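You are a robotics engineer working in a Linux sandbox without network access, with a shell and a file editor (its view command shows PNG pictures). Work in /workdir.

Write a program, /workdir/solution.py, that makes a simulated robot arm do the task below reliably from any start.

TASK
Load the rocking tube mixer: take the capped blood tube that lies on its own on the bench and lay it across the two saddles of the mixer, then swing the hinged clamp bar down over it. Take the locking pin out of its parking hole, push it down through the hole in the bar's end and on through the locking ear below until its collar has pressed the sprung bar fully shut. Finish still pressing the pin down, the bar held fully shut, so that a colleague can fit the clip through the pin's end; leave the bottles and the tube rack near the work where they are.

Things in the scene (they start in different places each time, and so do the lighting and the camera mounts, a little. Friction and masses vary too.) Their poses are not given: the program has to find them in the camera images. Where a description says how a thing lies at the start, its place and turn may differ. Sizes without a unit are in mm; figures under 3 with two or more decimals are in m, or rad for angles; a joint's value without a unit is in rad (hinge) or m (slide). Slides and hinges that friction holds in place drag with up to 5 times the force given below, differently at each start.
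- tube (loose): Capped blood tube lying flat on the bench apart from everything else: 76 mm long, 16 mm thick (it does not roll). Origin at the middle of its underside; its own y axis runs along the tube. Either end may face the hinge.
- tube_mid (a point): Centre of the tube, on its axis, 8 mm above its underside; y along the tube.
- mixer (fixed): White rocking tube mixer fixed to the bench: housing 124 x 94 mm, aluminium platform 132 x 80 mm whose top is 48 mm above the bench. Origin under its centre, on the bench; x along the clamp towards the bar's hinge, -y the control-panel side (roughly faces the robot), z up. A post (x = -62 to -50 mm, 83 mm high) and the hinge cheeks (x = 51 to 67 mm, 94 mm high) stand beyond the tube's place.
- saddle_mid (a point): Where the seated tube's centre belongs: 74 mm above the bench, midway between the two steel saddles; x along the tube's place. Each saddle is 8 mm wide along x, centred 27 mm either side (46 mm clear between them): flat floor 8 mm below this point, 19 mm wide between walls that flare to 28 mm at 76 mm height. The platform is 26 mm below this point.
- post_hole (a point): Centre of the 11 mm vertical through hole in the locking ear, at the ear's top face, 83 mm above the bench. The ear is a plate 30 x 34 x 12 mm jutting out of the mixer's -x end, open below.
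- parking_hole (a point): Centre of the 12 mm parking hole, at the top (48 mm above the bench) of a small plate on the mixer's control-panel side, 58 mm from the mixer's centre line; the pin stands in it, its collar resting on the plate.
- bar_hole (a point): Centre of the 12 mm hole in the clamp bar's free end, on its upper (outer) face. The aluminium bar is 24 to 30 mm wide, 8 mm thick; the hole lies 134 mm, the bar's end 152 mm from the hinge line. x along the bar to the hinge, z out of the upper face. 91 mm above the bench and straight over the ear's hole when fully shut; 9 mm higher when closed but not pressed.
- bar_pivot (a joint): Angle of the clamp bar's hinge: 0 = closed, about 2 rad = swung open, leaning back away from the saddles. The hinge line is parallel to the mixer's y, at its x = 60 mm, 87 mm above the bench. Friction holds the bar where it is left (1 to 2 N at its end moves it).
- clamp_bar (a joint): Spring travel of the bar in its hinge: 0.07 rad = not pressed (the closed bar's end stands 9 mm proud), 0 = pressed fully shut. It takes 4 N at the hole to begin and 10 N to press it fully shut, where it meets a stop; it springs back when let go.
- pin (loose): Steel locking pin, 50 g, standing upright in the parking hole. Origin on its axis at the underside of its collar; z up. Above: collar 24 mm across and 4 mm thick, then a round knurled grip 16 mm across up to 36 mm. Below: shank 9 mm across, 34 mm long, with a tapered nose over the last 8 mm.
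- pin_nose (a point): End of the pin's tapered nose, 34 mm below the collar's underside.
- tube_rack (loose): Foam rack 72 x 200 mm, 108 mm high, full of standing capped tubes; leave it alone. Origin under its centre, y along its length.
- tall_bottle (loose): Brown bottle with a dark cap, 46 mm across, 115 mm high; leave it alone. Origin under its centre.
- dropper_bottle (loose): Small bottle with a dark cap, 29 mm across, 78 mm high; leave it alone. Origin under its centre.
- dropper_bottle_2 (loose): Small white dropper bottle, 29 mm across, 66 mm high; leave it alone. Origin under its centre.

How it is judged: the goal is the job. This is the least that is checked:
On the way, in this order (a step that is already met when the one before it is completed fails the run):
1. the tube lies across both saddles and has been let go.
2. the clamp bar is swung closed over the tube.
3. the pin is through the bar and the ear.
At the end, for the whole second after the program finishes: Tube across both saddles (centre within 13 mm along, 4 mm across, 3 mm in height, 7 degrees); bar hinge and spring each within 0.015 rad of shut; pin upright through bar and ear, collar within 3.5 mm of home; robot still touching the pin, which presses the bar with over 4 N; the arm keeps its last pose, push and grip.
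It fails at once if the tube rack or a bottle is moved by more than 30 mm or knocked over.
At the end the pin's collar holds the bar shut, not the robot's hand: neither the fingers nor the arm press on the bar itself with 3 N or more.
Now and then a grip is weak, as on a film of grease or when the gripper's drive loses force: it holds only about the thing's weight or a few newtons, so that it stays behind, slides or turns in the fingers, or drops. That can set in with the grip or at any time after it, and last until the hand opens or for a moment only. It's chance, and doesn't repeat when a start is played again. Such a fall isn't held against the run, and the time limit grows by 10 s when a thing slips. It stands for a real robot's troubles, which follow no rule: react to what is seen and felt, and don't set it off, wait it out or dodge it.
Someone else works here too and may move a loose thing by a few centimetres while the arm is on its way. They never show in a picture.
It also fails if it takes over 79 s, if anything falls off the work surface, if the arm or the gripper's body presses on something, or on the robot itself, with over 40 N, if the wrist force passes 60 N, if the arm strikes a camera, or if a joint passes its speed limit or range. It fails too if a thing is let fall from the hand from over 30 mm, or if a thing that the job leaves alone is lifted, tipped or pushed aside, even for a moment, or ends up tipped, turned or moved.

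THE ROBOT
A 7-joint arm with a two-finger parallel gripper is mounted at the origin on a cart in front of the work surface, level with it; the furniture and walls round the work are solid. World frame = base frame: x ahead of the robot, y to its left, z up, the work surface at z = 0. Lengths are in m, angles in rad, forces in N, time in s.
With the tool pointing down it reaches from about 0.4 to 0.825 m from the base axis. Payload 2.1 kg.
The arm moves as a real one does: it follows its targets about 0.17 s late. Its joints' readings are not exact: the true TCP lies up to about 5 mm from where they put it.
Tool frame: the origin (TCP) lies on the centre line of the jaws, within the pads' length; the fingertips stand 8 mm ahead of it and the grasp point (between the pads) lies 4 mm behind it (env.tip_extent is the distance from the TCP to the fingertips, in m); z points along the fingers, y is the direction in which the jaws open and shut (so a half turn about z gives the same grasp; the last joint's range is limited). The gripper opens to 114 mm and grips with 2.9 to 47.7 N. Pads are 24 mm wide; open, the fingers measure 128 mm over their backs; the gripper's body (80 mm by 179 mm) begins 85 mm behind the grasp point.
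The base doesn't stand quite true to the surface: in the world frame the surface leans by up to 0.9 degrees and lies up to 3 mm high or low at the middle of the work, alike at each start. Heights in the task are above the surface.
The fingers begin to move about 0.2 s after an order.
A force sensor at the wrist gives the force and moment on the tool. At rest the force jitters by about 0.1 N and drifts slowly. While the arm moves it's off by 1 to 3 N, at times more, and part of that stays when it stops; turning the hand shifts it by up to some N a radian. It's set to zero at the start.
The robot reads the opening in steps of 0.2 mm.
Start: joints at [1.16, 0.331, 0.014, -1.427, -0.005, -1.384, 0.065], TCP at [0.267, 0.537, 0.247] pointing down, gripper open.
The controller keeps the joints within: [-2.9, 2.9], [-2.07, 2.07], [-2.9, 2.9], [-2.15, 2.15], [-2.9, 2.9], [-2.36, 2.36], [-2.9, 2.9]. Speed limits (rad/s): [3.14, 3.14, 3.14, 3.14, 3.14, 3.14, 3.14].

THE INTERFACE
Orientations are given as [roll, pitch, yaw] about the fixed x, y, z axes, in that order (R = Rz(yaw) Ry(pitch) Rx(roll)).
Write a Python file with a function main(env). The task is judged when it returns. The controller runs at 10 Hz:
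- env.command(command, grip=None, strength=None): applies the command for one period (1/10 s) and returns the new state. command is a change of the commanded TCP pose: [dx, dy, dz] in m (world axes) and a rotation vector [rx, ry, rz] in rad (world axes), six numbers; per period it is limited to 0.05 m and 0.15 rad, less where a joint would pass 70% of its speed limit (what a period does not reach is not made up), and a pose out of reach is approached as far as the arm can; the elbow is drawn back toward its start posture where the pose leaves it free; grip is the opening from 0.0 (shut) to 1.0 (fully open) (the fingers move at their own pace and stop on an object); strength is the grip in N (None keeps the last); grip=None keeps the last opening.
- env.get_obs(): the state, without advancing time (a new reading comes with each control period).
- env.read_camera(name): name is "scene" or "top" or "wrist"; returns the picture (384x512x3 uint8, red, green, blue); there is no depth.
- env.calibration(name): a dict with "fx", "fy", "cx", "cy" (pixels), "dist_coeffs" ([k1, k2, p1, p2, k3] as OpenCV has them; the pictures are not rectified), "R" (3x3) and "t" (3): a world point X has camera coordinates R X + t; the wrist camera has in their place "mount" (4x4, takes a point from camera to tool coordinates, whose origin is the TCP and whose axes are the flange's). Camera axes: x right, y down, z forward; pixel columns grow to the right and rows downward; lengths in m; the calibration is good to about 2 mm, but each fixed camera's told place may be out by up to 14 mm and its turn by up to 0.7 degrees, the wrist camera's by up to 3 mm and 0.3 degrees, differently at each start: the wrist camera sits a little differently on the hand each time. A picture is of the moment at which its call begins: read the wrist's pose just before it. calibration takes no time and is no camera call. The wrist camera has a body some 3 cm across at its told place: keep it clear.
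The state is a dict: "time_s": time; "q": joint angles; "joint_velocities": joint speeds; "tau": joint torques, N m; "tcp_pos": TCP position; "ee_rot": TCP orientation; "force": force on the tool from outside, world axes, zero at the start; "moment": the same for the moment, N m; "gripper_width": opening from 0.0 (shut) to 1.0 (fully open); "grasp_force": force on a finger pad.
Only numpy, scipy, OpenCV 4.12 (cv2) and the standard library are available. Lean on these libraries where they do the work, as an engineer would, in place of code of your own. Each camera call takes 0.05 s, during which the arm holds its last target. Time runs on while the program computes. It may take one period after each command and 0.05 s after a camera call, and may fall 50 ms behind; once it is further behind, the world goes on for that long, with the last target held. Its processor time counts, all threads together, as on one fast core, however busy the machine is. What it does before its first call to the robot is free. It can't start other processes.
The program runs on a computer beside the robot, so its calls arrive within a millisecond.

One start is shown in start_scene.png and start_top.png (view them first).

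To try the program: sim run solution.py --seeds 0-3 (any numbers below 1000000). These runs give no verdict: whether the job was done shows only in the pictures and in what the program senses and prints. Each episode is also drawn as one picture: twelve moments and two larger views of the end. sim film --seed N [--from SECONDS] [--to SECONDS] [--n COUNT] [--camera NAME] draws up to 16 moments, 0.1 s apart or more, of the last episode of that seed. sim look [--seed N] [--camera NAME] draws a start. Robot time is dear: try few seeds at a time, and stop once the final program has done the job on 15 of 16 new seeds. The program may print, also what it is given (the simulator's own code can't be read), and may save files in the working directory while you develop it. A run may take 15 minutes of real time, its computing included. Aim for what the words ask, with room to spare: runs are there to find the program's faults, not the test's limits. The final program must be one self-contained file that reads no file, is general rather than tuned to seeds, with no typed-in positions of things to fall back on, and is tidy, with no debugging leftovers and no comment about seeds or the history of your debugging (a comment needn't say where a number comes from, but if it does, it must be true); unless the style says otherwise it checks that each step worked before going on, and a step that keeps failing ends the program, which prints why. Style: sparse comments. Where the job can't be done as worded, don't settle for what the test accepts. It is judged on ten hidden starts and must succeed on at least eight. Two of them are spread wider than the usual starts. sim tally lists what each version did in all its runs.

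View /workdir/start_scene.png

View /workdir/start_top.png

```bash
cd /workdir; ls -la; sim --help; sim run --help; sim look --help; sim film --help; nproc; python3 -c "import cv2,scipy,sys;print(sys.version,cv2.__version__,scipy.__version__)"; pip list 2>/dev/null
```

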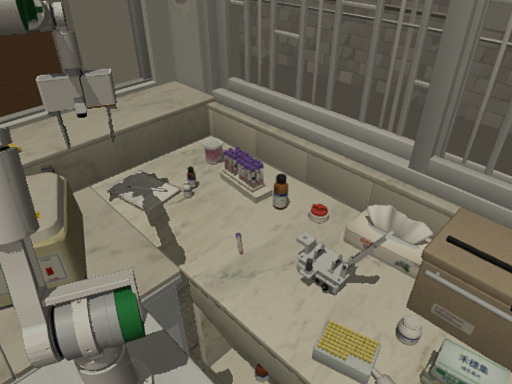

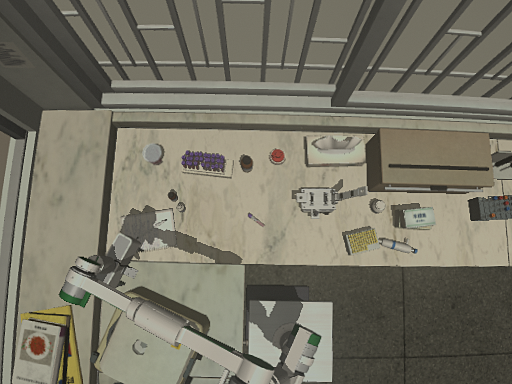

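```text
total 604
drwxr-xr-x  3 agent agent   4096 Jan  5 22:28 .
drwxr-xr-x 23 root  root    4096 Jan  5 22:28 ..
drwxr-xr-x  2 agent agent   4096 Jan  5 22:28 pics
-rw-r--r--  1 agent agent 314028 Jan  1  1970 start_scene.png
-rw-r--r--  1 agent agent 288079 Jan  1  1970 start_top.png
usage: sim [-h] {run,look,film,tally} ...

positional arguments:
  {run,look,film,tally}

options:
  -h, --help            show this help message and exit
usage: sim run [-h] [--seeds SEEDS] [--film] program

positional arguments:
  program

options:
  -h, --help     show this help message and exit
  --seeds SEEDS
  --film
usage: sim look [-h] [--seed SEED] [--camera CAMERA]

options:
  -h, --help       show this help message and exit
  --seed SEED
  --camera CAMERA
usage: sim film [-h] [--seed SEED] [--from START] [--to STOP] [--n N]
                [--camera CAMERA]

options:
  -h, --help       show this help message and exit
  --seed SEED
  --from START
  --to STOP
  --n N
  --camera CAMERA
4
3.13.15 (main, Aug  5 2026, 12:25:43) [GCC 15.3.0] 4.12.0 1.16.1
```

```bash
cd /workdir; for s in 0 1 2 3; do sim look --seed $s --camera top; done; sim look --seed 0 --camera wrist; sim look --seed 0; ls pics; python3 -c "
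import cv2,glob
for f in glob.glob('pics/*'): print(f,cv2.imread(f).shape)"
```

```text
picture: /workdir/pics/look_1.png
picture: /workdir/pics/look_2.png
picture: /workdir/pics/look_3.png
picture: /workdir/pics/look_4.png
picture: /workdir/pics/look_5.png
picture: /workdir/pics/look_6.png
look_1.png
look_2.png
look_3.png
look_4.png
look_5.png
look_6.png
pics/look_5.png (384, 512, 3)
pics/look_4.png (384, 512, 3)
pics/look_3.png (384, 512, 3)
pics/look_6.png (384, 512, 3)
pics/look_1.png (384, 512, 3)
pics/look_2.png (384, 512, 3)
```

```bash
cd /workdir; for s in 4 5 6 7 8 9 10 11; do sim look --seed $s --camera top; done >/dev/null; python3 -c "
import cv2,numpy as np
ims=[cv2.resize(cv2.imread(f'pics/look_{i}.png')[100:290,100:460],None,fx=1.8,fy=1.8,interpolation=cv2.INTER_CUBIC) for i in [1,2,3,4,7,8,9,10,11,12,13,14]]
cv2.imwrite('m.png',np.vstack([np.hstack(ims[i:i+3]) for i in range(0,12,3)]))"
```

View /workdir/m.png

View /workdir/pics/look_5.png

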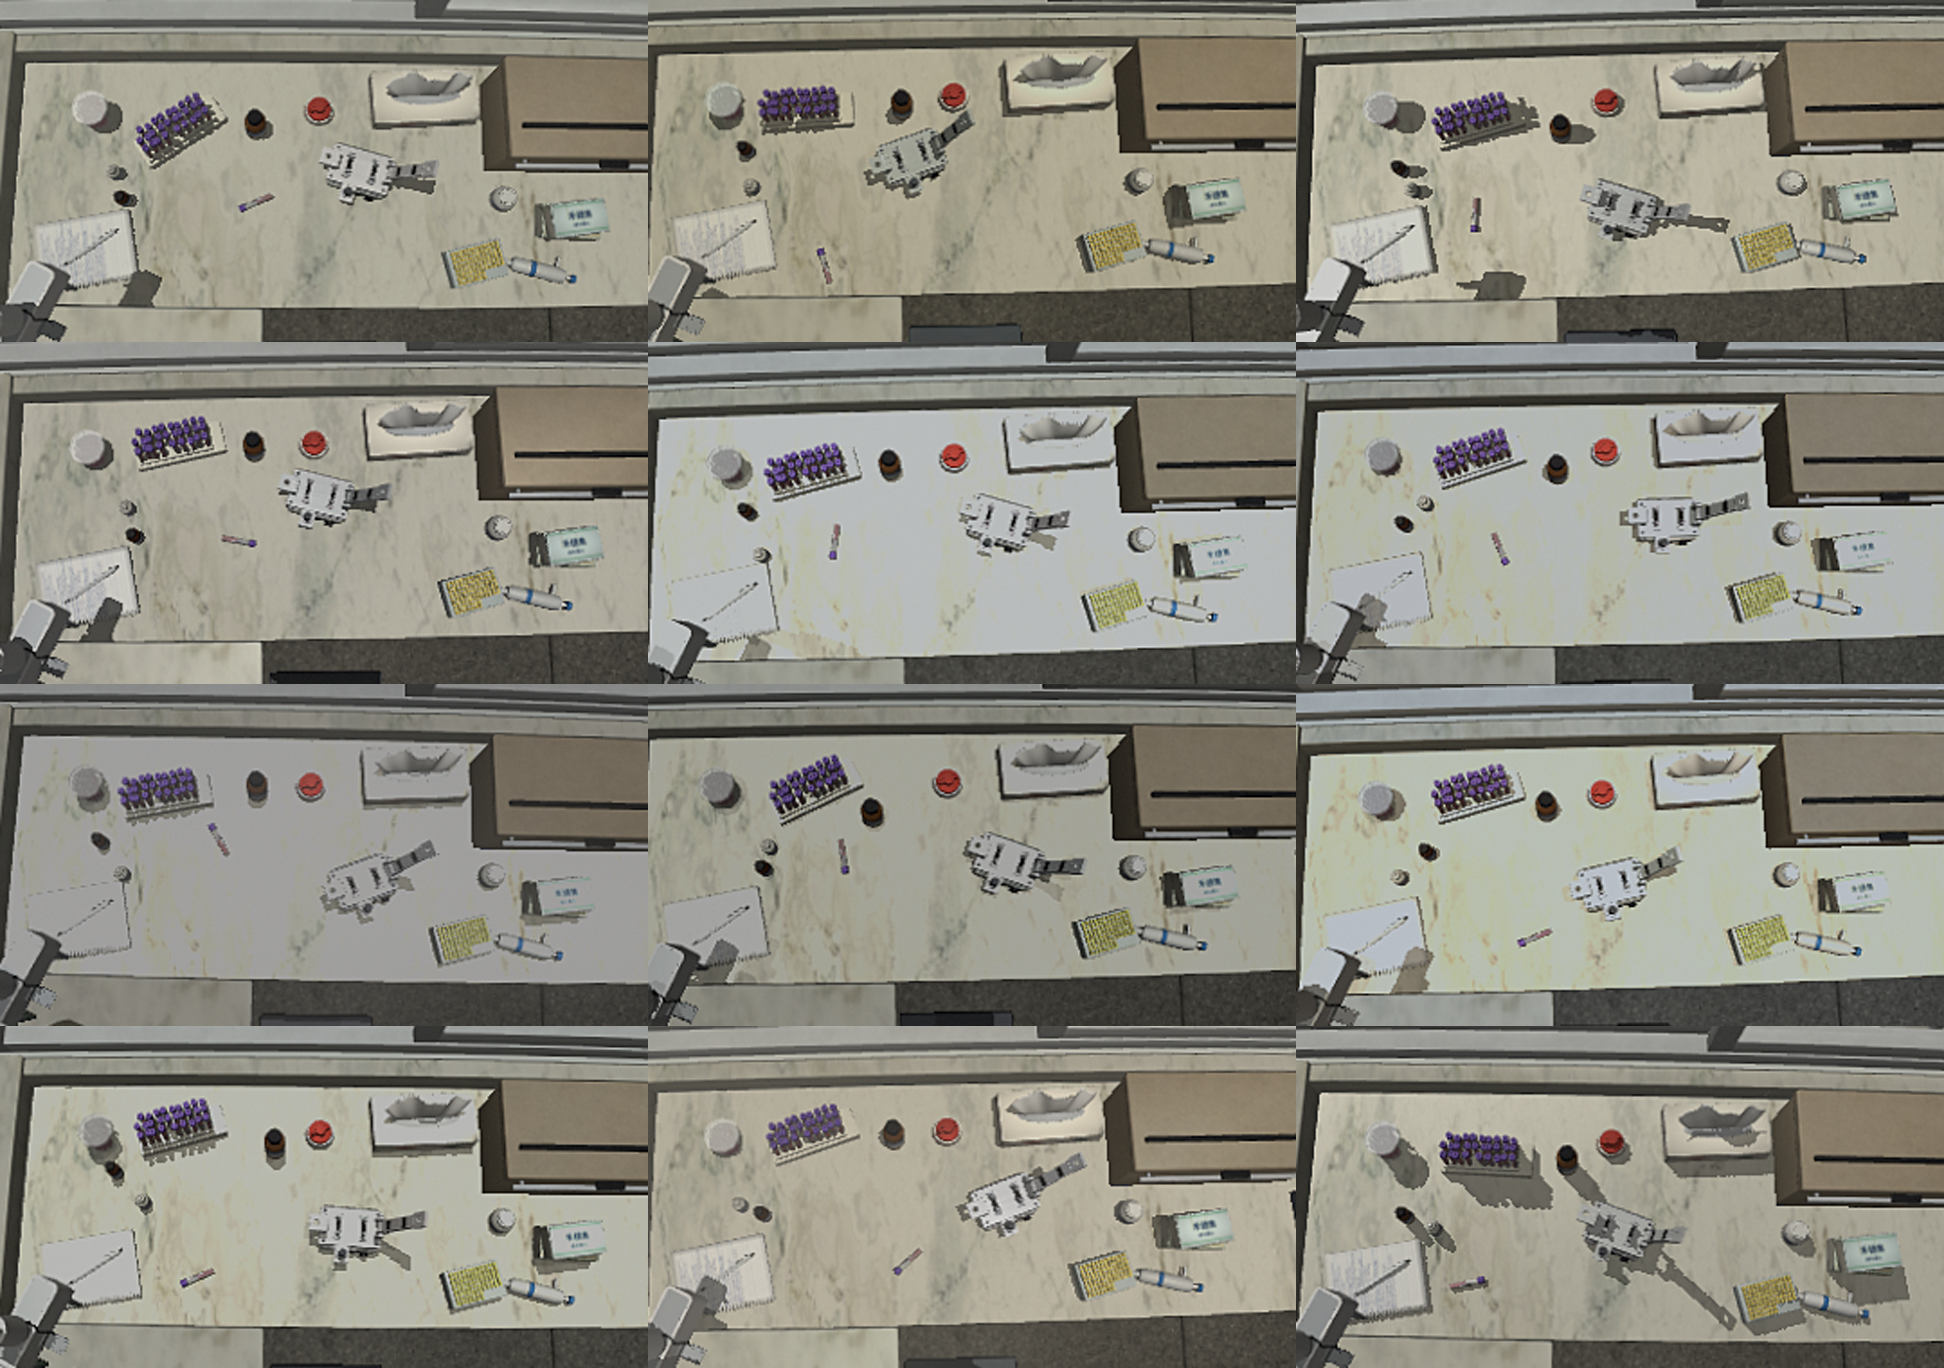

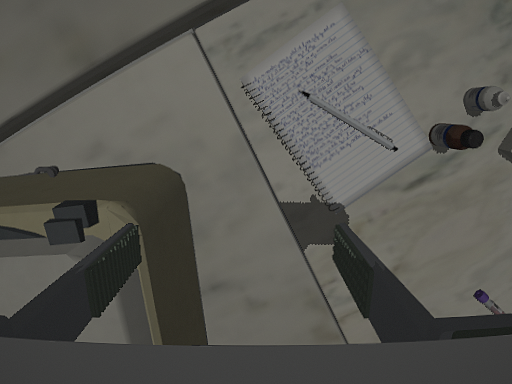

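```bash
cd /workdir; mkdir -p d; cat > p0.py <<'E'
import numpy as np
def main(env):
    np.set_printoptions(precision=4,suppress=True)
    for n in ['scene','top','wrist']: print(n,env.calibration(n))
    print(env.get_obs(), env.tip_extent, [a for a in dir(env) if a[0]!='_'])
E
sim run p0.py --seeds 0
```

```text
seed 0: ran (1.3 s)
  peaks (forces smoothed over 0.04 s; joint_speed as a share of its limit): {'wrist_N': 0.34, 'joint_speed': 0.01}
  printed:
    scene {'fx': 379.1006004175779, 'fy': 379.1006004175779, 'cx': 259.0336884832184, 'cy': 190.3742322469046, 'dist_coeffs': array([-0.0582,  0.    ,  0.    ,  0.    ,  0.    ]), 'R': array([[ 0.6882, -0.7251, -0.0252],
           [-0.431 , -0.3807, -0.8181],
           [ 0.5836,  0.5739, -0.5745]]), 't': array([-0.2715,  0.3952,  0.711 ])}
    top {'fx': 370.83056300738815, 'fy': 370.83056300738815, 'cx': 252.18878718953206, 'cy': 194.62407271108674, 'dist_coeffs': array([-0.1018,  0.    ,  0.    ,  0.    ,  0.    ]), 'R': array([[-0.0031, -1.    , -0.0017],
           [-0.9809,  0.0034, -0.1942],
           [ 0.1942,  0.0011, -0.981 ]]), 't': array([0.1572, 0.5766, 1.3501])}
    wrist {'fx': 325.51038367525564, 'fy': 325.51038367525564, 'cx': 255.5398971207784, 'cy': 193.84170642568142, 'dist_coeffs': array([-0.0874,  0.    ,  0.    ,  0.    ,  0.    ]), 'mount': array([[ 0.0013, -0.9702, -0.2424,  0.0725],
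           [ 1.    ,  0.0013, -0.0001,  0.0123],
           [ 0.0004, -0.2424,  0.9702, -0.1714],
           [ 0.    ,  0.    ,  0.    ,  1.    ]])}
    {'time_s': 0.0, 'q': array([ 1.1584,  0.3306,  0.0172, -1.4273, -0.0044, -1.3803,  0.0654]), 'joint_velocities': array([-0.0105,  0.0001, -0.0063,  0.0015,  0.0061,  0.0014, -0.0006]), 'tau': array([  0.3882, -24.2442,  -0.5804,  12.4913,  -0.4448,  -0.0117,
             0.0416]), 'tcp_pos': array([0.2671, 0.5387, 0.2464]), 'ee_rot': array([-3.1401, -0.0033,  1.1101]), 'force': array([0., 0., 0.]), 'moment': array([-0.0021, -0.0014, -0.0032]), 'grasp_force': 0.0, 'gripper_width': 1.0009864364981504} 0.008 ['IKError', 'calibration', 'command', 'get_obs', 'read_camera', 'tip_extent']
1 run
```

```bash
cd /workdir; cat > p1.py <<'E'
import numpy as np, cv2, pickle
from scipy.spatial.transform import Rotation as Ro
def down(yaw,tilt=0,roll=0): return Ro.from_euler('z',yaw)*Ro.from_euler('x',np.pi)*Ro.from_euler('yx',[tilt,roll])
def main(env):
    np.set_printoptions(precision=4,suppress=True,linewidth=200)
    cal={n:env.calibration(n) for n in ['scene','top','wrist']}
    D=dict(cal=cal,top=env.read_camera('top'),scene=env.read_camera('scene'),views=[],log=[])
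    o=env.get_obs(); S=dict(p=o['tcp_pos'].copy(),r=Ro.from_euler('xyz',o['ee_rot']))
    def go(p,r,grip=None,v=.3):
        p=np.array(p);p0,r0=S['p'],S['r'];rv=(r*r0.inv()).as_rotvec()
        n=int(max(3,np.linalg.norm(p-p0)/v*15,np.linalg.norm(rv)/1.2*15))
        s=np.linspace(0,1,n+1);s=s*s*(3-2*s)
        for d in np.diff(s): D['log'].append(env.command(np.r_[(p-p0)*d,rv*d],grip=grip))
        S['p'],S['r']=p,r
        e=[]
        for i in range(7):
            o=env.command(np.zeros(6));D['log'].append(o);e.append(np.linalg.norm(o['tcp_pos']-p)*1e3)
        print(np.round(e,1),(o['tcp_pos']-p)*1e3,(Ro.from_euler('xyz',o['ee_rot'])*r.inv()).as_rotvec(),o['force'],o['q'],o['gripper_width'])
        D['views'].append((env.get_obs(),env.read_camera('wrist')))
    def px(u,v,z):
        c=cal['top'];d=c['R'].T@[(u-c['cx'])/c['fx'],(v-c['cy'])/c['fy'],1];C=-c['R'].T@c['t'];return C+d*(z-C[2])/d[2]
    m=px(299,194,.06);m[2]=0;t=px(242,212,0);print(m,t)
    go(t+[0,0,.28],down(1.3))
    go(t+[0,0,.12],down(1.3))
    go(t+[0,0,.05],down(1.9),.4)
    go(t+[0,0,.28],down(1.3),1)
    Y=-np.pi/2-.25;M=Ro.from_euler('z',Y)
    W=lambda *a:m+M.apply(a)
    go(W(0,0,.28),down(Y+np.pi))
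    go(W(0,0,.18),down(Y+np.pi))
    go(W(0,0,.125),down(Y+np.pi))
    go(W(-.07,0,.125),down(Y+np.pi))
    go(W(-.07,0,.15),down(Y+np.pi),.4)
    go(W(-.07,0,.15),down(Y+np.pi),.14)
    go(W(-.07,0,.15),down(Y+np.pi),0)
    go(W(-.02,-.06,.13),down(Y+np.pi),1)
    go(W(-.04,0,.16),down(Y+np.pi,-.6))
    go(W(-.02,-.03,.15),down(Y+np.pi,0,-.6))
    go(W(-.02,.03,.15),down(Y+np.pi,0,.5))
    go(W(-.02,0,.15),down(Y+np.pi/2))
    go(W(-.02,0,.15),down(Y+np.pi))
    go(W(-.02,-.03,.15),down(Y+np.pi*1.4,-.4))
    go(W(-.06,0,.28),down(Y+np.pi))
    go(W(-.03,0,.28),down(Y+.1))
    go(W(-.06,0,.15),down(Y))
    pickle.dump(D,open('d/a0.pkl','wb'))
E
sim run p1.py --seeds 0; python3 -c "
import pickle,cv2,numpy as np
D=pickle.load(open('d/a0.pkl','rb'));ims=[v[1][...,::-1] for v in D['views']];ims+=[ims[0]*0]*3
cv2.imwrite('m.png',np.vstack([np.hstack(ims[i:i+4]) for i in range(0,24,4)]))"
```

View /workdir/m.png

```text
seed 0: ran (39.85 s)
  peaks (forces smoothed over 0.04 s; joint_speed as a share of its limit): {'wrist_N': 2.32, 'joint_speed': 0.51}
  printed:
    [ 0.5783 -0.0219  0.    ] [0.5192 0.1955 0.    ]
    [2.6 2.3 1.8 1.4 1.2 1.3 1.5] [ 1.1474 -0.9475 -0.3597] [-0.0039 -0.0002 -0.0005] [-0.0243 -0.1195 -0.0735] [ 0.5376  0.2524 -0.1392 -1.4636  0.0313 -1.4293 -0.9012] 1.0009864364981504
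    [10.1  4.4  2.6  2.   1.7  1.6  1.6] [ 0.3935 -1.5527  0.159 ] [-0.0034 -0.0006 -0.0012] [-0.0418  0.1548 -0.0911] [ 0.5026  0.3474 -0.0959 -1.7097  0.033  -1.0871 -0.9018] 1.0009864364981504
    [4.9 2.3 1.9 1.8 1.6 1.8 1.9] [ 0.135  -1.9423 -0.0388] [-0.0027 -0.0019 -0.0014] [-0.6665 -0.2687  0.1132] [ 0.4178  0.4073  0.0095 -1.7977 -0.0086 -0.9359 -1.467 ] 0.4008014796547472
    [8.3 3.7 2.3 1.7 1.5 1.5 1.5] [ 0.2476 -1.5197  0.0155] [-0.0036 -0.0003 -0.0017] [-0.0518  0.0781 -0.2678] [ 0.4748  0.2361 -0.0603 -1.4782  0.0108 -1.4289 -0.8837] 1.0009864364981504
    [3.6 2.6 1.9 1.5 1.4 1.5 1.7] [ 1.2067 -1.2177  0.1322] [-0.0035 -0.001  -0.0001] [-0.0581 -0.0788  0.1825] [ 0.1096  0.2973 -0.1099 -1.4037  0.0289 -1.4414 -1.3199] 1.0009864364981504
    [12.6  5.2  2.9  2.2  1.9  1.7  1.7] [ 0.4293 -1.587   0.1648] [-0.0034 -0.0007 -0.0012] [-0.1765  0.0082  0.0771] [ 0.0865  0.3398 -0.0789 -1.5732  0.0243 -1.2289 -1.3156] 1.0009864364981504
    [11.6  3.6  1.9  1.6  1.6  1.6  1.6] [ 0.3741 -1.5786 -0.0293] [-0.0034 -0.0004 -0.0012] [ 0.056  -0.0147 -0.0089] [ 0.0719  0.382  -0.0602 -1.6457  0.0212 -1.1142 -1.3129] 1.0009864364981504
    [14.3  5.2  3.2  2.8  2.4  2.   1.6] [ 0.1793 -1.5762  0.0963] [-0.0037 -0.0005 -0.0015] [-0.1441 -0.1215 -0.0215] [ 0.1527  0.4098 -0.019  -1.6021  0.0043 -1.1298 -1.1859] 1.0009864364981504
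    [6.5 2.5 1.7 1.6 1.7 1.7 1.7] [ 0.3005 -1.6565  0.0683] [-0.0035 -0.0005 -0.0014] [-0.0707  0.0939 -0.0943] [ 0.1481  0.3878 -0.0133 -1.5729  0.0016 -1.1809 -1.1842] 0.4008014796547472
    [1.7 1.7 1.7 1.7 1.7 1.7 1.7] [ 0.5754 -1.5897  0.381 ] [-0.0034 -0.0011 -0.0013] [-0.1105 -0.0399 -0.0631] [ 0.1458  0.3871 -0.0102 -1.5729  0.0003 -1.1809 -1.1832] 0.1403822441430333
    [1.8 1.7 1.7 1.8 1.8 1.8 1.8] [ 0.7481 -1.5472  0.5192] [-0.0034 -0.0015 -0.0013] [ 0.0226  0.0347 -0.0184] [ 0.1442  0.3868 -0.008  -1.5729 -0.0006 -1.1809 -1.1825] 0.00406905055487053
    [9.9 3.6 1.4 0.8 2.  2.9 2.8] [ 1.4478 -2.4167  0.0986] [-0.0033 -0.0036 -0.0027] [-0.3288  0.0642  0.0666] [ 0.1324  0.2729 -0.0489 -1.7816  0.0108 -1.0842 -1.2378] 0.9867447595561035
    [6.3 2.9 0.9 1.7 2.5 3.5 3.7] [ 0.2934 -3.6395  0.4782] [-0.0044 -0.0015 -0.0033] [-0.075  -0.2579 -0.634 ] [ 0.4037  0.5709 -0.0812 -1.4558 -0.4541 -1.4824 -0.863 ] 1.0009864364981504
    [4.3 2.5 2.4 1.9 1.7 1.7 1.7] [ 0.3069 -1.6269  0.3407] [-0.0023 -0.0007 -0.004 ] [ 0.0511 -0.0281 -0.1047] [ 0.7788  0.1167 -0.5684 -2.1479 -0.5415 -0.4073 -0.6393] 1.0009864364981504
    [5.5 4.8 3.1 2.4 2.3 2.5 2.1] [ 1.4056 -0.7244 -1.3264] [-0.0035 -0.0007  0.0026] [-0.1949  0.0627  0.1418] [ 0.0025  0.7788 -0.0356 -1.0371  0.1298 -1.8138 -1.3518] 0.9989519112207152
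    [2.3 3.3 2.9 2.1 1.7 1.5 1.5] [ 0.2964 -1.4709  0.1613] [-0.0006  0.0036 -0.0017] [ 1.0591 -1.1516 -0.0587] [ 0.2315  0.4066 -0.2319 -1.5708  0.0979 -1.1794  0.2318] 1.0009864364981504
    [1.8 1.8 1.8 2.  2.1 2.  2. ] [-0.8009 -1.7905  0.4368] [-0.0037 -0.0004 -0.0008] [-0.1125 -0.0395 -0.006 ] [ 0.0118  0.3466  0.0596 -1.6267 -0.026  -1.1688 -1.2421] 1.0009864364981504
    [0.6 0.8 1.2 1.6 1.9 2.  2.2] [-0.7179 -2.0584  0.3638] [-0.0006 -0.0036 -0.0005] [-0.9413 -0.6849 -0.5294] [ 0.2262  0.1214  0.0118 -2.014  -0.4216 -0.7624 -2.0674] 1.0009864364981504
    [3.4 3.4 2.8 2.1 1.6 1.6 1.7] [ 0.8586 -1.4613 -0.3912] [-0.0033 -0.0004 -0.0019] [-0.1656  0.0039  0.0778] [ 0.1572  0.3191 -0.0468 -1.372   0.0115 -1.4509 -1.2075] 1.0009864364981504
    [1.6 1.5 1.6 1.7 1.7 1.7 1.7] [ 0.3504 -1.6425  0.1855] [ 0.0034  0.001  -0.0014] [ 0.0185 -2.0734  0.1731] [ 0.2202  0.3299 -0.2024 -1.3694  0.0691 -1.4497  1.7422] 1.0009864364981504
    [13.   5.3  2.7  1.7  1.4  1.3  1.6] [ 0.3206 -1.4488 -0.4505] [ 0.0032  0.0016 -0.001 ] [ 0.0652 -2.2195  0.1927] [ 0.2153  0.4045 -0.1285 -1.5603  0.0582 -1.1816  1.8966] 1.0009864364981504
seed 0 drawn, picture: /workdir/pics/film_2_0.png
1 run
```

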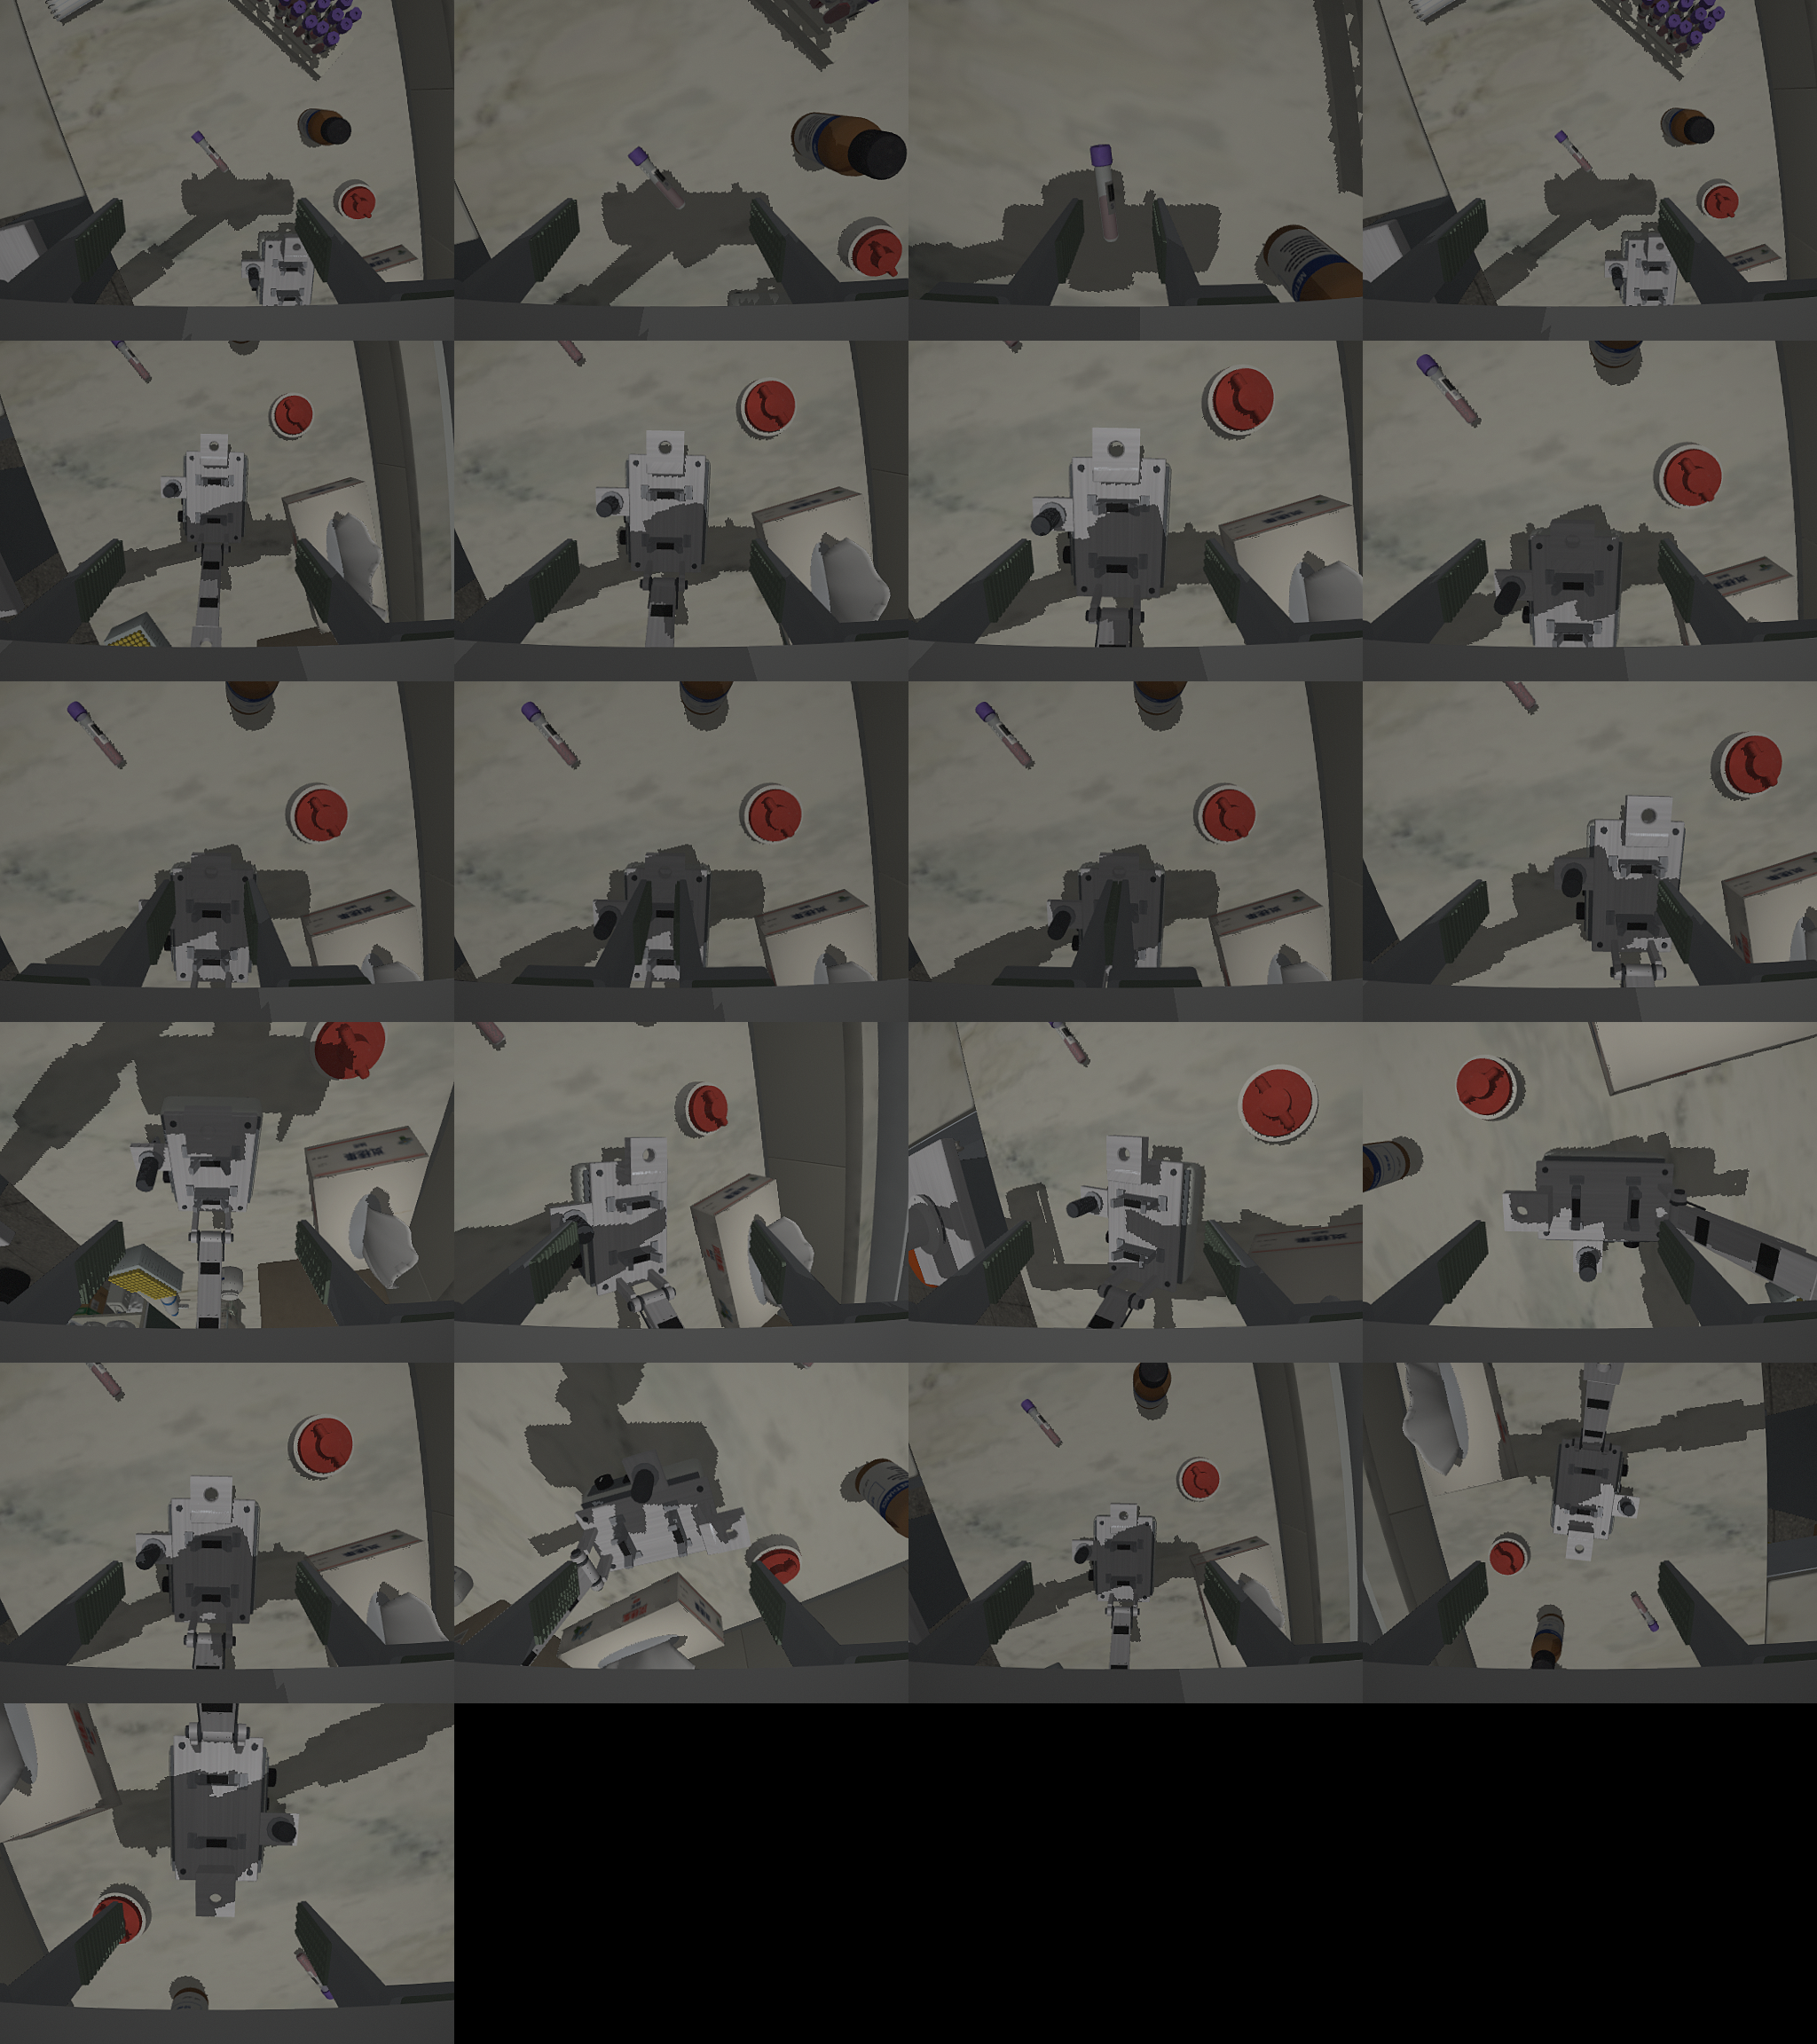

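```bash
cd /workdir; python3 -c "
import pickle,cv2,numpy as np
D=pickle.load(open('d/a0.pkl','rb'));ims=[v[1][...,::-1] for v in D['views']]
def z(i,u,v): return cv2.resize(cv2.convertScaleAbs(ims[i][v:v+240,u:u+220],alpha=1.7),None,fx=3,fy=3,interpolation=cv2.INTER_CUBIC)
cv2.imwrite('m.png',np.vstack([np.hstack([z(6,120,90),z(20,140,10),z(15,150,100)]),np.hstack([z(17,110,70),z(2,120,120),z(9,120,140)])]))"
```

View /workdir/m.png

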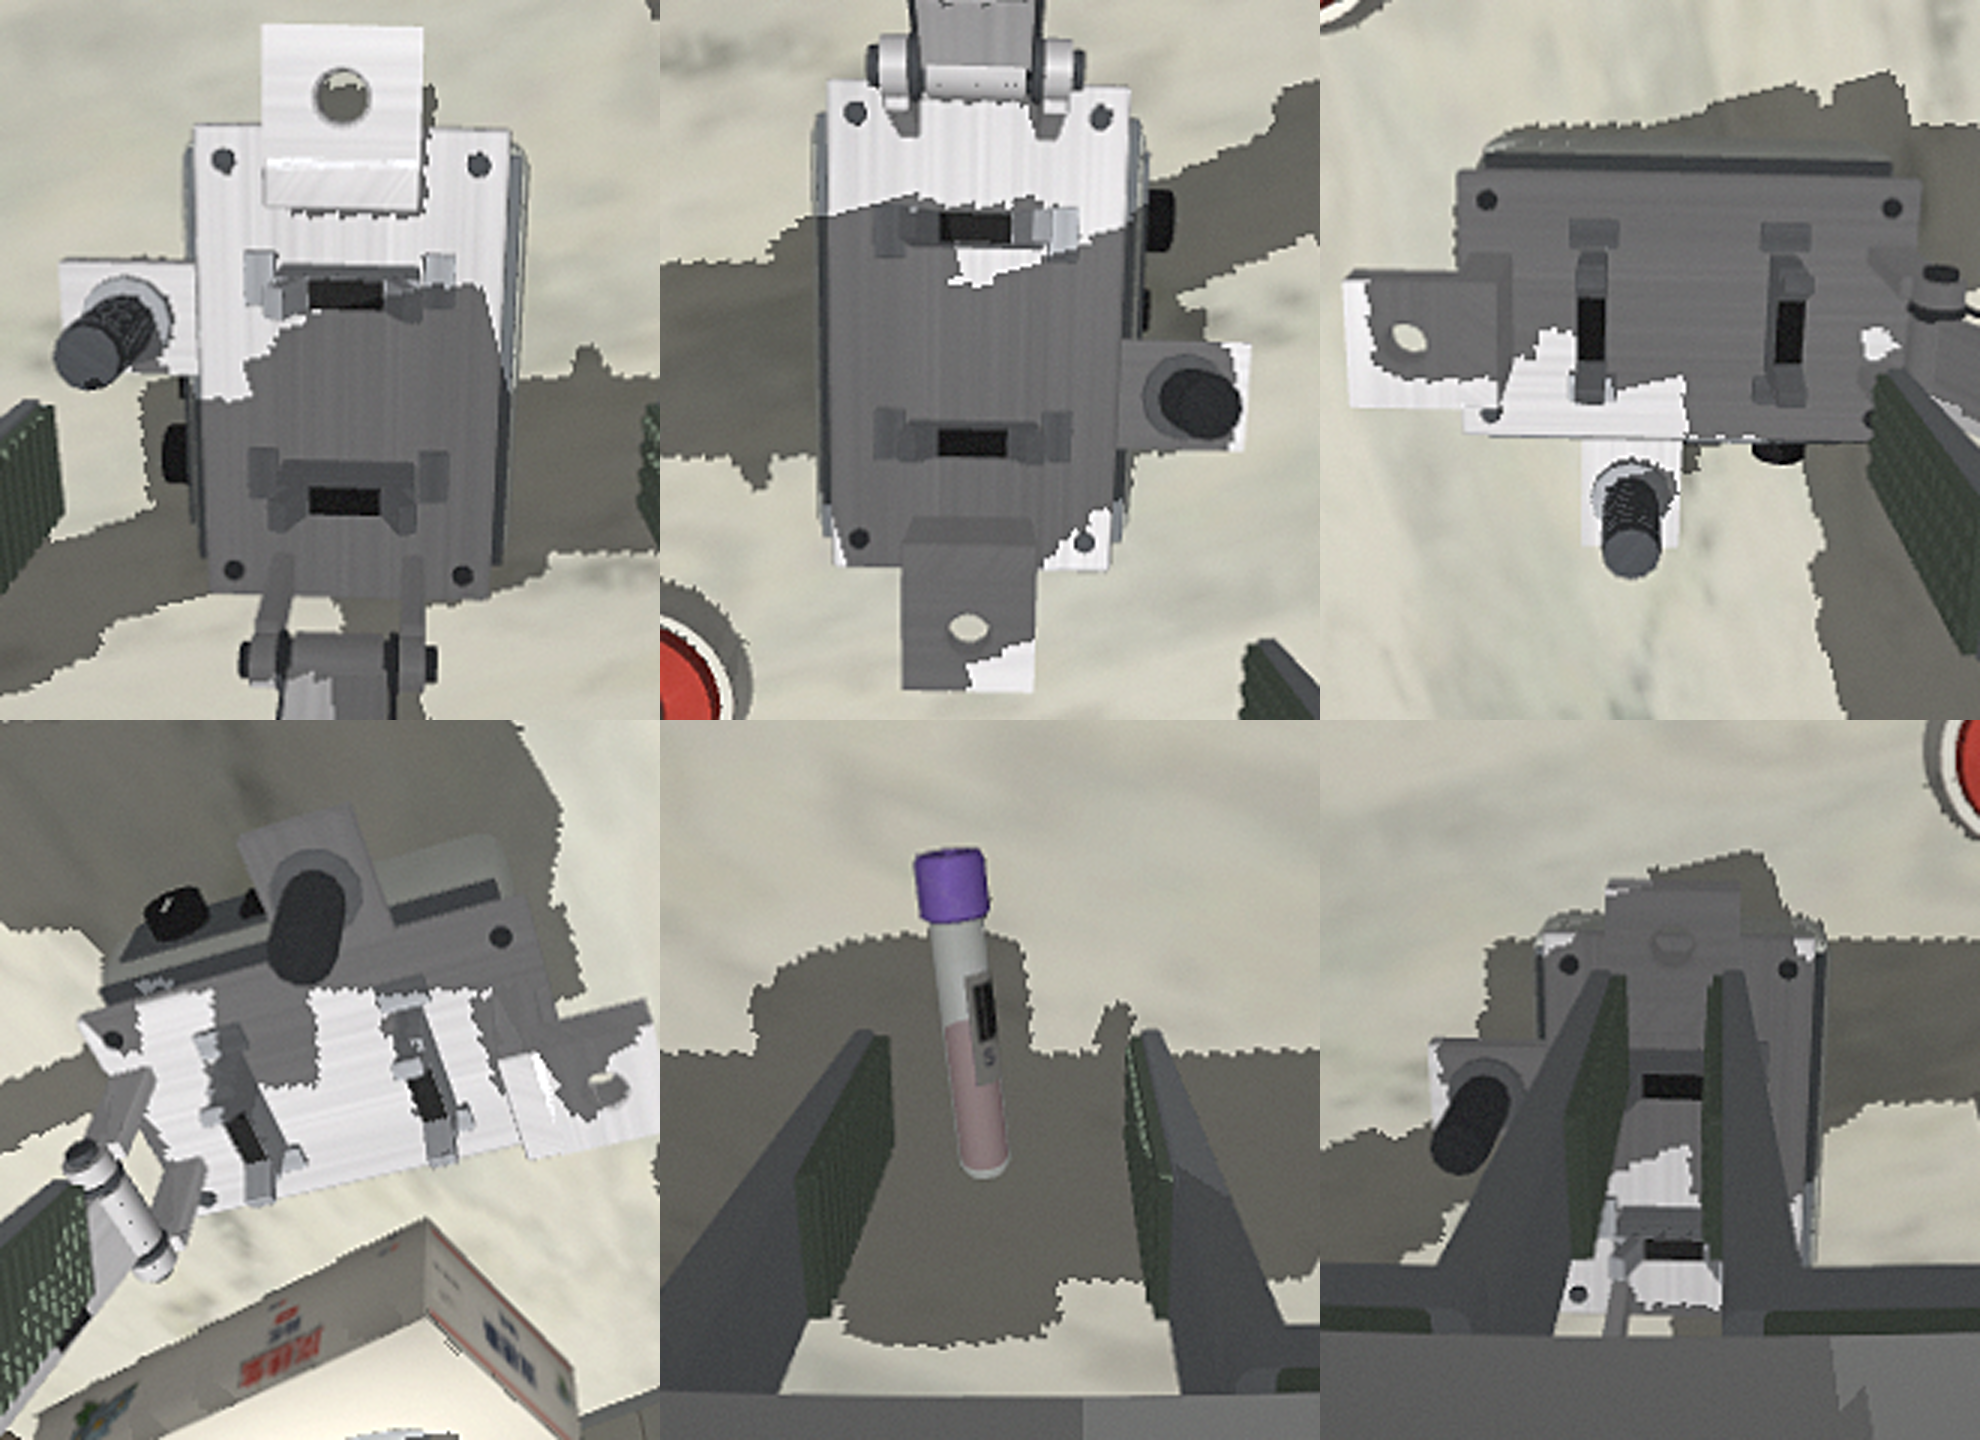

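```bash
cd /workdir; cat > ba.py <<'E'
import pickle,cv2,numpy as np
from scipy.spatial.transform import Rotation as Ro
from scipy.optimize import least_squares
from scipy import ndimage
np.set_printoptions(precision=2,suppress=True,linewidth=200)
D=pickle.load(open('d/a0.pkl','rb'));c=D['cal']['wrist']
K=np.array([[c['fx'],0,c['cx']],[0,c['fy'],c['cy']],[0,0,1]])
def T(p,r):
    M=np.eye(4);M[:3,:3]=r.as_matrix();M[:3,3]=p;return M
def T6(x): return T(x[:3],Ro.from_rotvec(x[3:]))
H=[T(o['tcp_pos'],Ro.from_euler('xyz',o['ee_rot'])) for o,_ in D['views']]
I=[cv2.undistort(i,K,c['dist_coeffs']) for _,i in D['views']]
G=[cv2.GaussianBlur(cv2.cvtColor(i,cv2.COLOR_RGB2GRAY).astype('f'),(0,0),.6) for i in I]
def seg(a,b,n):
    a,b=np.array(a,float),np.array(b,float);s=np.linspace(.15,.85,n)[:,None];return np.c_[a+(b-a)*s,np.tile((b-a)/np.linalg.norm(b-a),(n,1))]
def rect(x0,x1,y0,y1,z,n): 
    p=[(x0,y0,z),(x1,y0,z),(x1,y1,z),(x0,y1,z)];return [seg(p[i],p[(i+1)%4],n) for i in range(4)]
def circ(x,y,z,r,n=10):
    a=np.arange(n)*2*np.pi/n;return np.c_[x+r*np.cos(a),y+r*np.sin(a),z+0*a,-np.sin(a),np.cos(a),0*a]
m0=np.array([58,33,49,3, 4,9,66, -90,17, -15,-58,84,8.])
def model(m):
    d=[circ(a*m[0],b*m[1],m[2],m[3]) for a in(1,-1) for b in(1,-1)]+sum([rect(x-m[4],x+m[4],-m[5],m[5],m[6],4) for x in(27,-27)],[])
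    e=rect(m[7],-62,-m[8],m[8],83,7);e=[e[0],e[2],e[3],circ(-74,0,83,5.5),circ(*m[9:13])]+rect(-66,66,-40,40,48,10)[::2]+[seg((x,s*22,48),(x,s*40,48),4) for x in(66,-66) for s in(1,-1)]
    d,e=np.vstack(d),np.vstack(e);return np.vstack([d,e])*1e-3,np.r_[np.ones(len(d)),np.zeros(len(e))]
V=[4,5,6,7,11,12,13,14,15,16,17,18,19,20]
def proj(M,P,f=1):
    X=P@M[:3,:3].T+M[:3,3];return X[:,:2]/X[:,2:]*K[0,0]*f+K[:2,2]
def cam(x,k): return np.linalg.inv(H[V[k]]@T6(x[26+6*k:32+6*k])@T6(x[6:12])@c['mount'])@T(x[:3],Ro.from_euler('xyz',x[3:6]))
def ray(i,u,v,z):
    C=H[i]@c['mount'];d=C[:3,:3]@np.linalg.inv(K)@[u,v,1];return C[:3,3]+d*(z-C[2,3])/d[2]
a,b=ray(6,120+346/3,90+294/3,.066),ray(6,120+344/3,90+501/3,.066)
x=np.r_[(a+b)[:2]/2,0,0,0,np.arctan2(*(b-a)[1::-1]),np.zeros(6),m0,1,np.zeros(6*len(V))]
for reach in [9,7,5,3,2,2,1.5]:
    E,pol=model(x[12:25]);obs=[]
    for k,i in enumerate(V):
        M=cam(x,k);p=proj(M,E[:,:3],x[25]);t=proj(M,E[:,:3]+E[:,3:],x[25])-p;n=np.c_[-t[:,1],t[:,0]];n/=np.linalg.norm(n,axis=1)[:,None]
        s=np.arange(-reach,reach+.01,.1);q=p[:,None]+n[:,None]*s[:,None]
        S=lambda q:ndimage.map_coordinates(G[i],[q[...,1],q[...,0]],order=3)
        g=S(q+.6*n[:,None])-S(q-.6*n[:,None]);g=np.where(pol[:,None]>0,g,abs(g));j=g.argmax(1)
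        obs.append((q[np.arange(len(j)),j],n*((g.max(1)>4)&(j>0)&(j<len(s)-1))[:,None]))
    def res(x):
        E,_=model(x[12:25])
        r=np.concatenate([((proj(cam(x,k),E[:,:3],x[25])-q)*n).sum(1) for k,(q,n) in enumerate(obs)]);sc=reach/6
        r=np.sign(r)*sc*np.sqrt(np.log1p((r/sc)**2))
        return np.r_[r/.5,(x[26:].reshape(-1,6)/([.0005]*3+[.002]*3)).ravel(),x[9:12]/.005]
    r=least_squares(res,x,x_scale='jac',max_nfev=15);x=r.x;print(reach,r.cost)
print('mixer',x[:6]*1e3,'\nmount',x[6:12]*1e3,'\nmodel',x[12:25],x[25]*100);print(x[26:].reshape(-1,6)*1e3)
pickle.dump(x,open('d/ba.pkl','wb'))
C=T6(x[6:12])@c['mount']
op=[i for i in range(21) if D['views'][i][0]['gripper_width']>1]
med=np.median([I[i] for i in op],0).astype('uint8');s=6
im=cv2.resize(cv2.convertScaleAbs(med[...,::-1],alpha=2.2),None,fx=s,fy=s,interpolation=cv2.INTER_CUBIC)
for sg in(1,-1):
    for P in [(12,57,8),(-12,57,8),(12,64,8),(12,57,-30),(-12,57,-30)]:
        p=proj(np.linalg.inv(C),np.array([P])*[1,sg,1]*1e-3)[0];cv2.circle(im,tuple(((p+.5)*s).astype(int)),3,(0,0,255),-1)
cv2.imwrite('m.png',np.hstack([im[200*s:360*s,:160*s],im[200*s:360*s,310*s:470*s]]))
E
time python3 ba.py
```

View /workdir/m.png

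```text
9 6336.109915240631
7 2873.0051050151824
5 1310.082519698352
3 452.18315860643173
2 254.02532593997617
2 247.04905566389235
1.5 175.83285604386037
mixer [  574.16   -28.87     0.62     8.14     4.89 -1841.83] 
mount [ 0.66 -0.43  1.88 -4.27  2.19 -0.5 ] 
model [ 57.23  32.12  49.66   3.     3.68   8.95  66.86 -89.36  17.11 -15.17 -58.19  84.36   7.63] 99.14054471947837
[[-0.35  0.32 -0.11 -1.23 -0.97 -0.31]
 [-0.39  0.18 -0.17  0.03 -0.4   0.16]
 [-0.33 -0.09 -0.09  0.32  0.49 -0.07]
 [ 0.28 -0.41  0.09  0.36  0.21  0.36]
 [-0.16 -0.36 -0.27 -0.29 -0.44 -0.59]
 [ 0.54 -0.48  0.22  0.04  1.21 -0.78]
 [ 0.79  0.37 -0.12 -1.22  0.85 -1.07]
 [-0.43 -0.01  0.38  0.65  0.12  1.67]
 [ 0.05  0.15  0.36 -0.48 -0.12  0.9 ]
 [-0.   -0.01 -0.18  0.12  0.13  0.1 ]
 [-0.11  0.52 -0.2  -0.01 -0.3  -0.86]
 [-0.    0.19  0.06 -0.45  0.18  0.41]
 [ 0.02 -0.35  0.06  1.15 -0.16  0.07]
 [ 0.09 -0.03 -0.01  0.34 -0.45 -0.08]]

real	0m16.172s
user	0m49.578s
sys	0m0.223s
```

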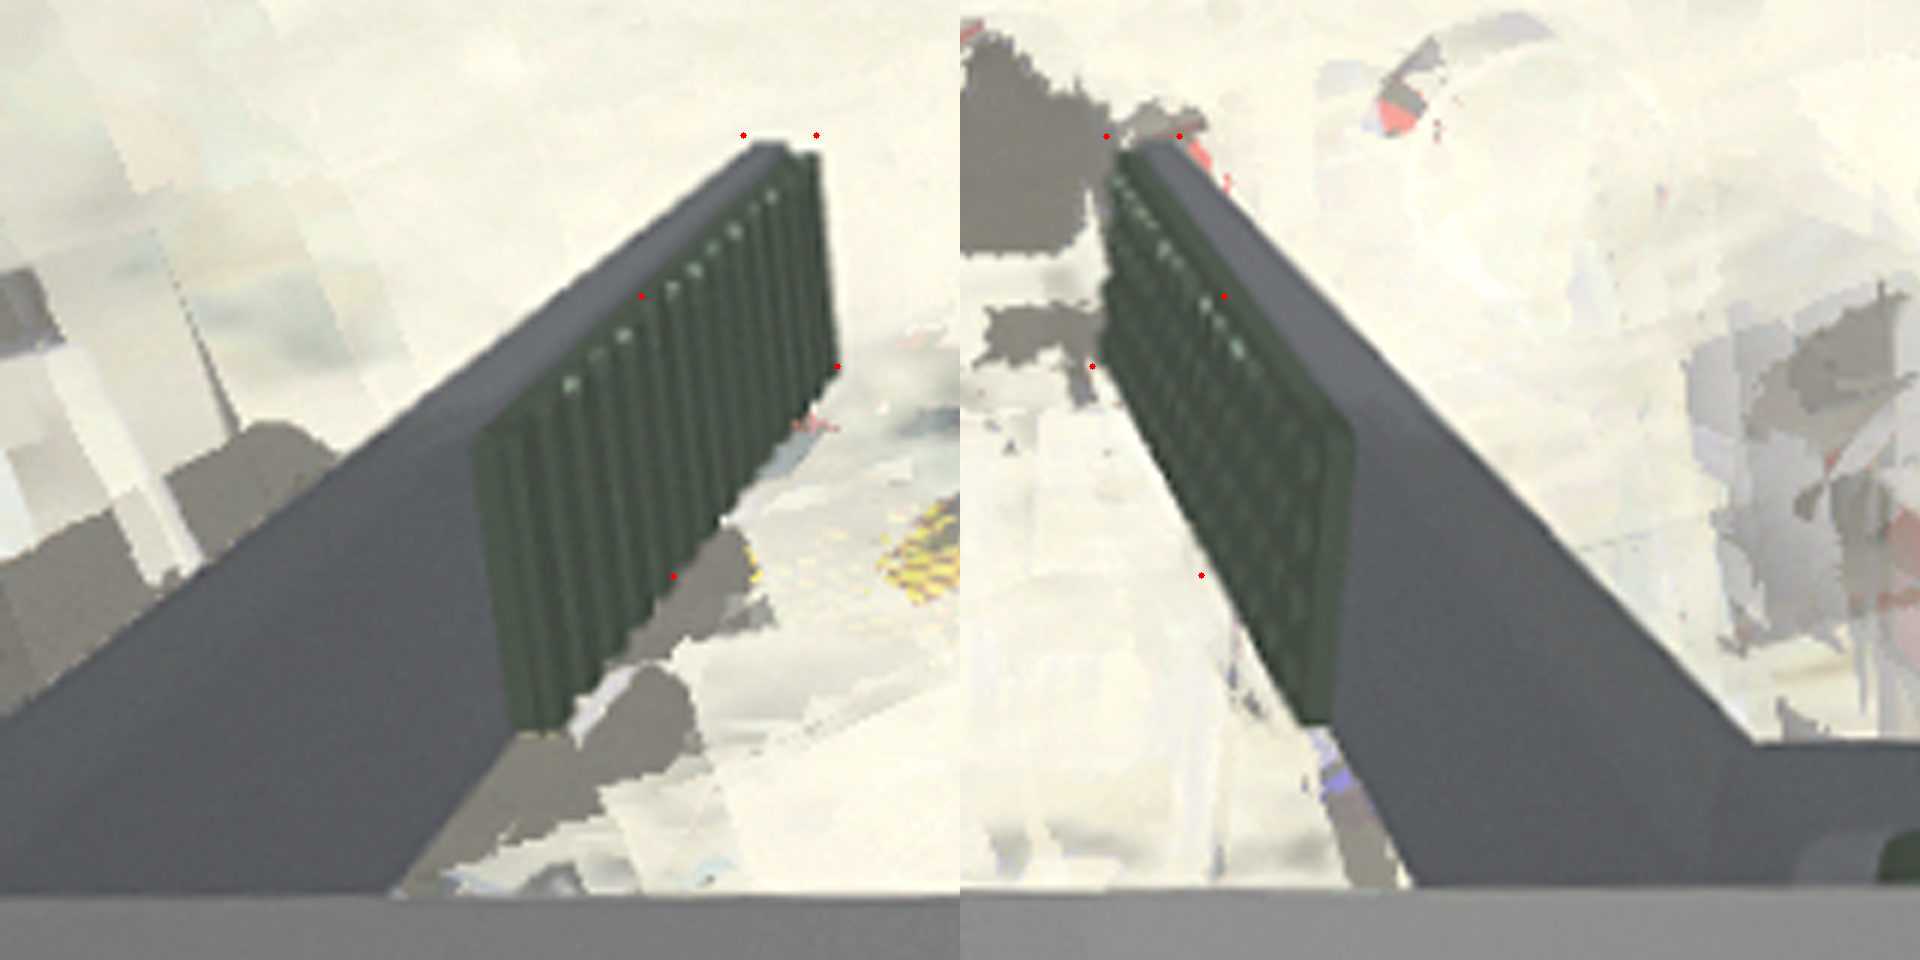

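```bash
cd /workdir; cat > fm.py <<'E'
exec(open('ba.py').read().split('a,b=ray')[0])
x=pickle.load(open('d/ba.pkl','rb'));C=T6(x[6:12])@c['mount'];f=x[25]
op=[i for i in range(21) if D['views'][i][0]['gripper_width']>1]
med=np.percentile([G[i] for i in op],70,axis=0)
def px(X,Y): return np.array([X/6-.5 if X<960 else 310+(X-960)/6-.5,200+Y/6-.5])
def bp(p,ax,v):
    d=C[:3,:3]@np.r_[(p-K[:2,2])/K[0,0]/f,1];return (C[:3,3]+d*(v*1e-3-C[ax,3])/d[ax])*1e3
def line(a,b):
    a,b=px(*a),px(*b);t=(b-a)/np.linalg.norm(b-a);n=np.array([-t[1],t[0]]);u=np.linspace(.08,.92,40);p=a+(b-a)*u[:,None];s=np.arange(-3,3,.05);q=p[:,None]+n*s[:,None]
    S=lambda q:ndimage.map_coordinates(med,[q[...,1],q[...,0]],order=3)
    k=np.polyfit(u,s[abs(S(q+.6*n)-S(q-.6*n)).argmax(1)],1);return a+n*k[1],b+n*k.sum()
for nm,a,b,ax,v in [('tipL',(818,153),(840,368),1,-57),('tipR',(1117,153),(1100,362),1,57),('tipL',(818,153),(840,368),2,8),('tipR',(1117,153),(1100,362),2,8),('farL',(840,368),(562,730),1,-57),('farR',(1100,362),(1303,724),1,57),('outL',(757,143),(340,457),0,11.5),('outR',(1172,141),(1545,520),0,11.5),('outL2',(340,457),(40,693),0,11.5),('outR2',(1545,520),(1755,740),0,11.5),('body',(400,897),(950,897),0,40),('body',(970,888),(1400,886),0,40),('carr',(1760,742),(1915,744),0,11.5)]:
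    print(nm,*[bp(p,ax,v) for p in line(a,b)])
print(bp(px(492,448),1,-57),bp(px(1332,445),1,57))
E
python3 fm.py
```

```text
tipL [ 10.55 -57.     6.69] [-11.98 -57.     6.88]
tipR [11.44 57.    4.42] [-9.72 57.    3.49]
tipL [ 10.09 -57.5    8.  ] [-12.51 -57.43   8.  ]
tipR [10.17 57.95  8.  ] [-11.87  58.2    8.  ]
farL [-12.39 -57.     7.43] [-12.36 -57.   -49.98]
farR [-9.63 57.    3.39] [ -9.77  57.   -53.53]
outL [ 11.5  -63.12   7.15] [ 11.5  -65.74 -55.41]
outR [11.5  63.95  8.11] [ 11.5   66.94 -63.37]
outL2 [ 11.5  -65.7  -55.44] [ 11.5  -66.76 -80.3 ]
outR2 [ 11.5  66.9 -63.4] [ 11.5   67.9  -84.57]
body [  40.    -15.89 -130.03] [  40.     -2.75 -130.03]
body [  40.     19.31 -129.93] [  40.     29.71 -129.81]
carr [ 11.5  68.1 -84.7] [ 11.5   76.08 -84.47]
[ 11.32 -57.   -53.57] [ 12.18  57.   -54.85]
```

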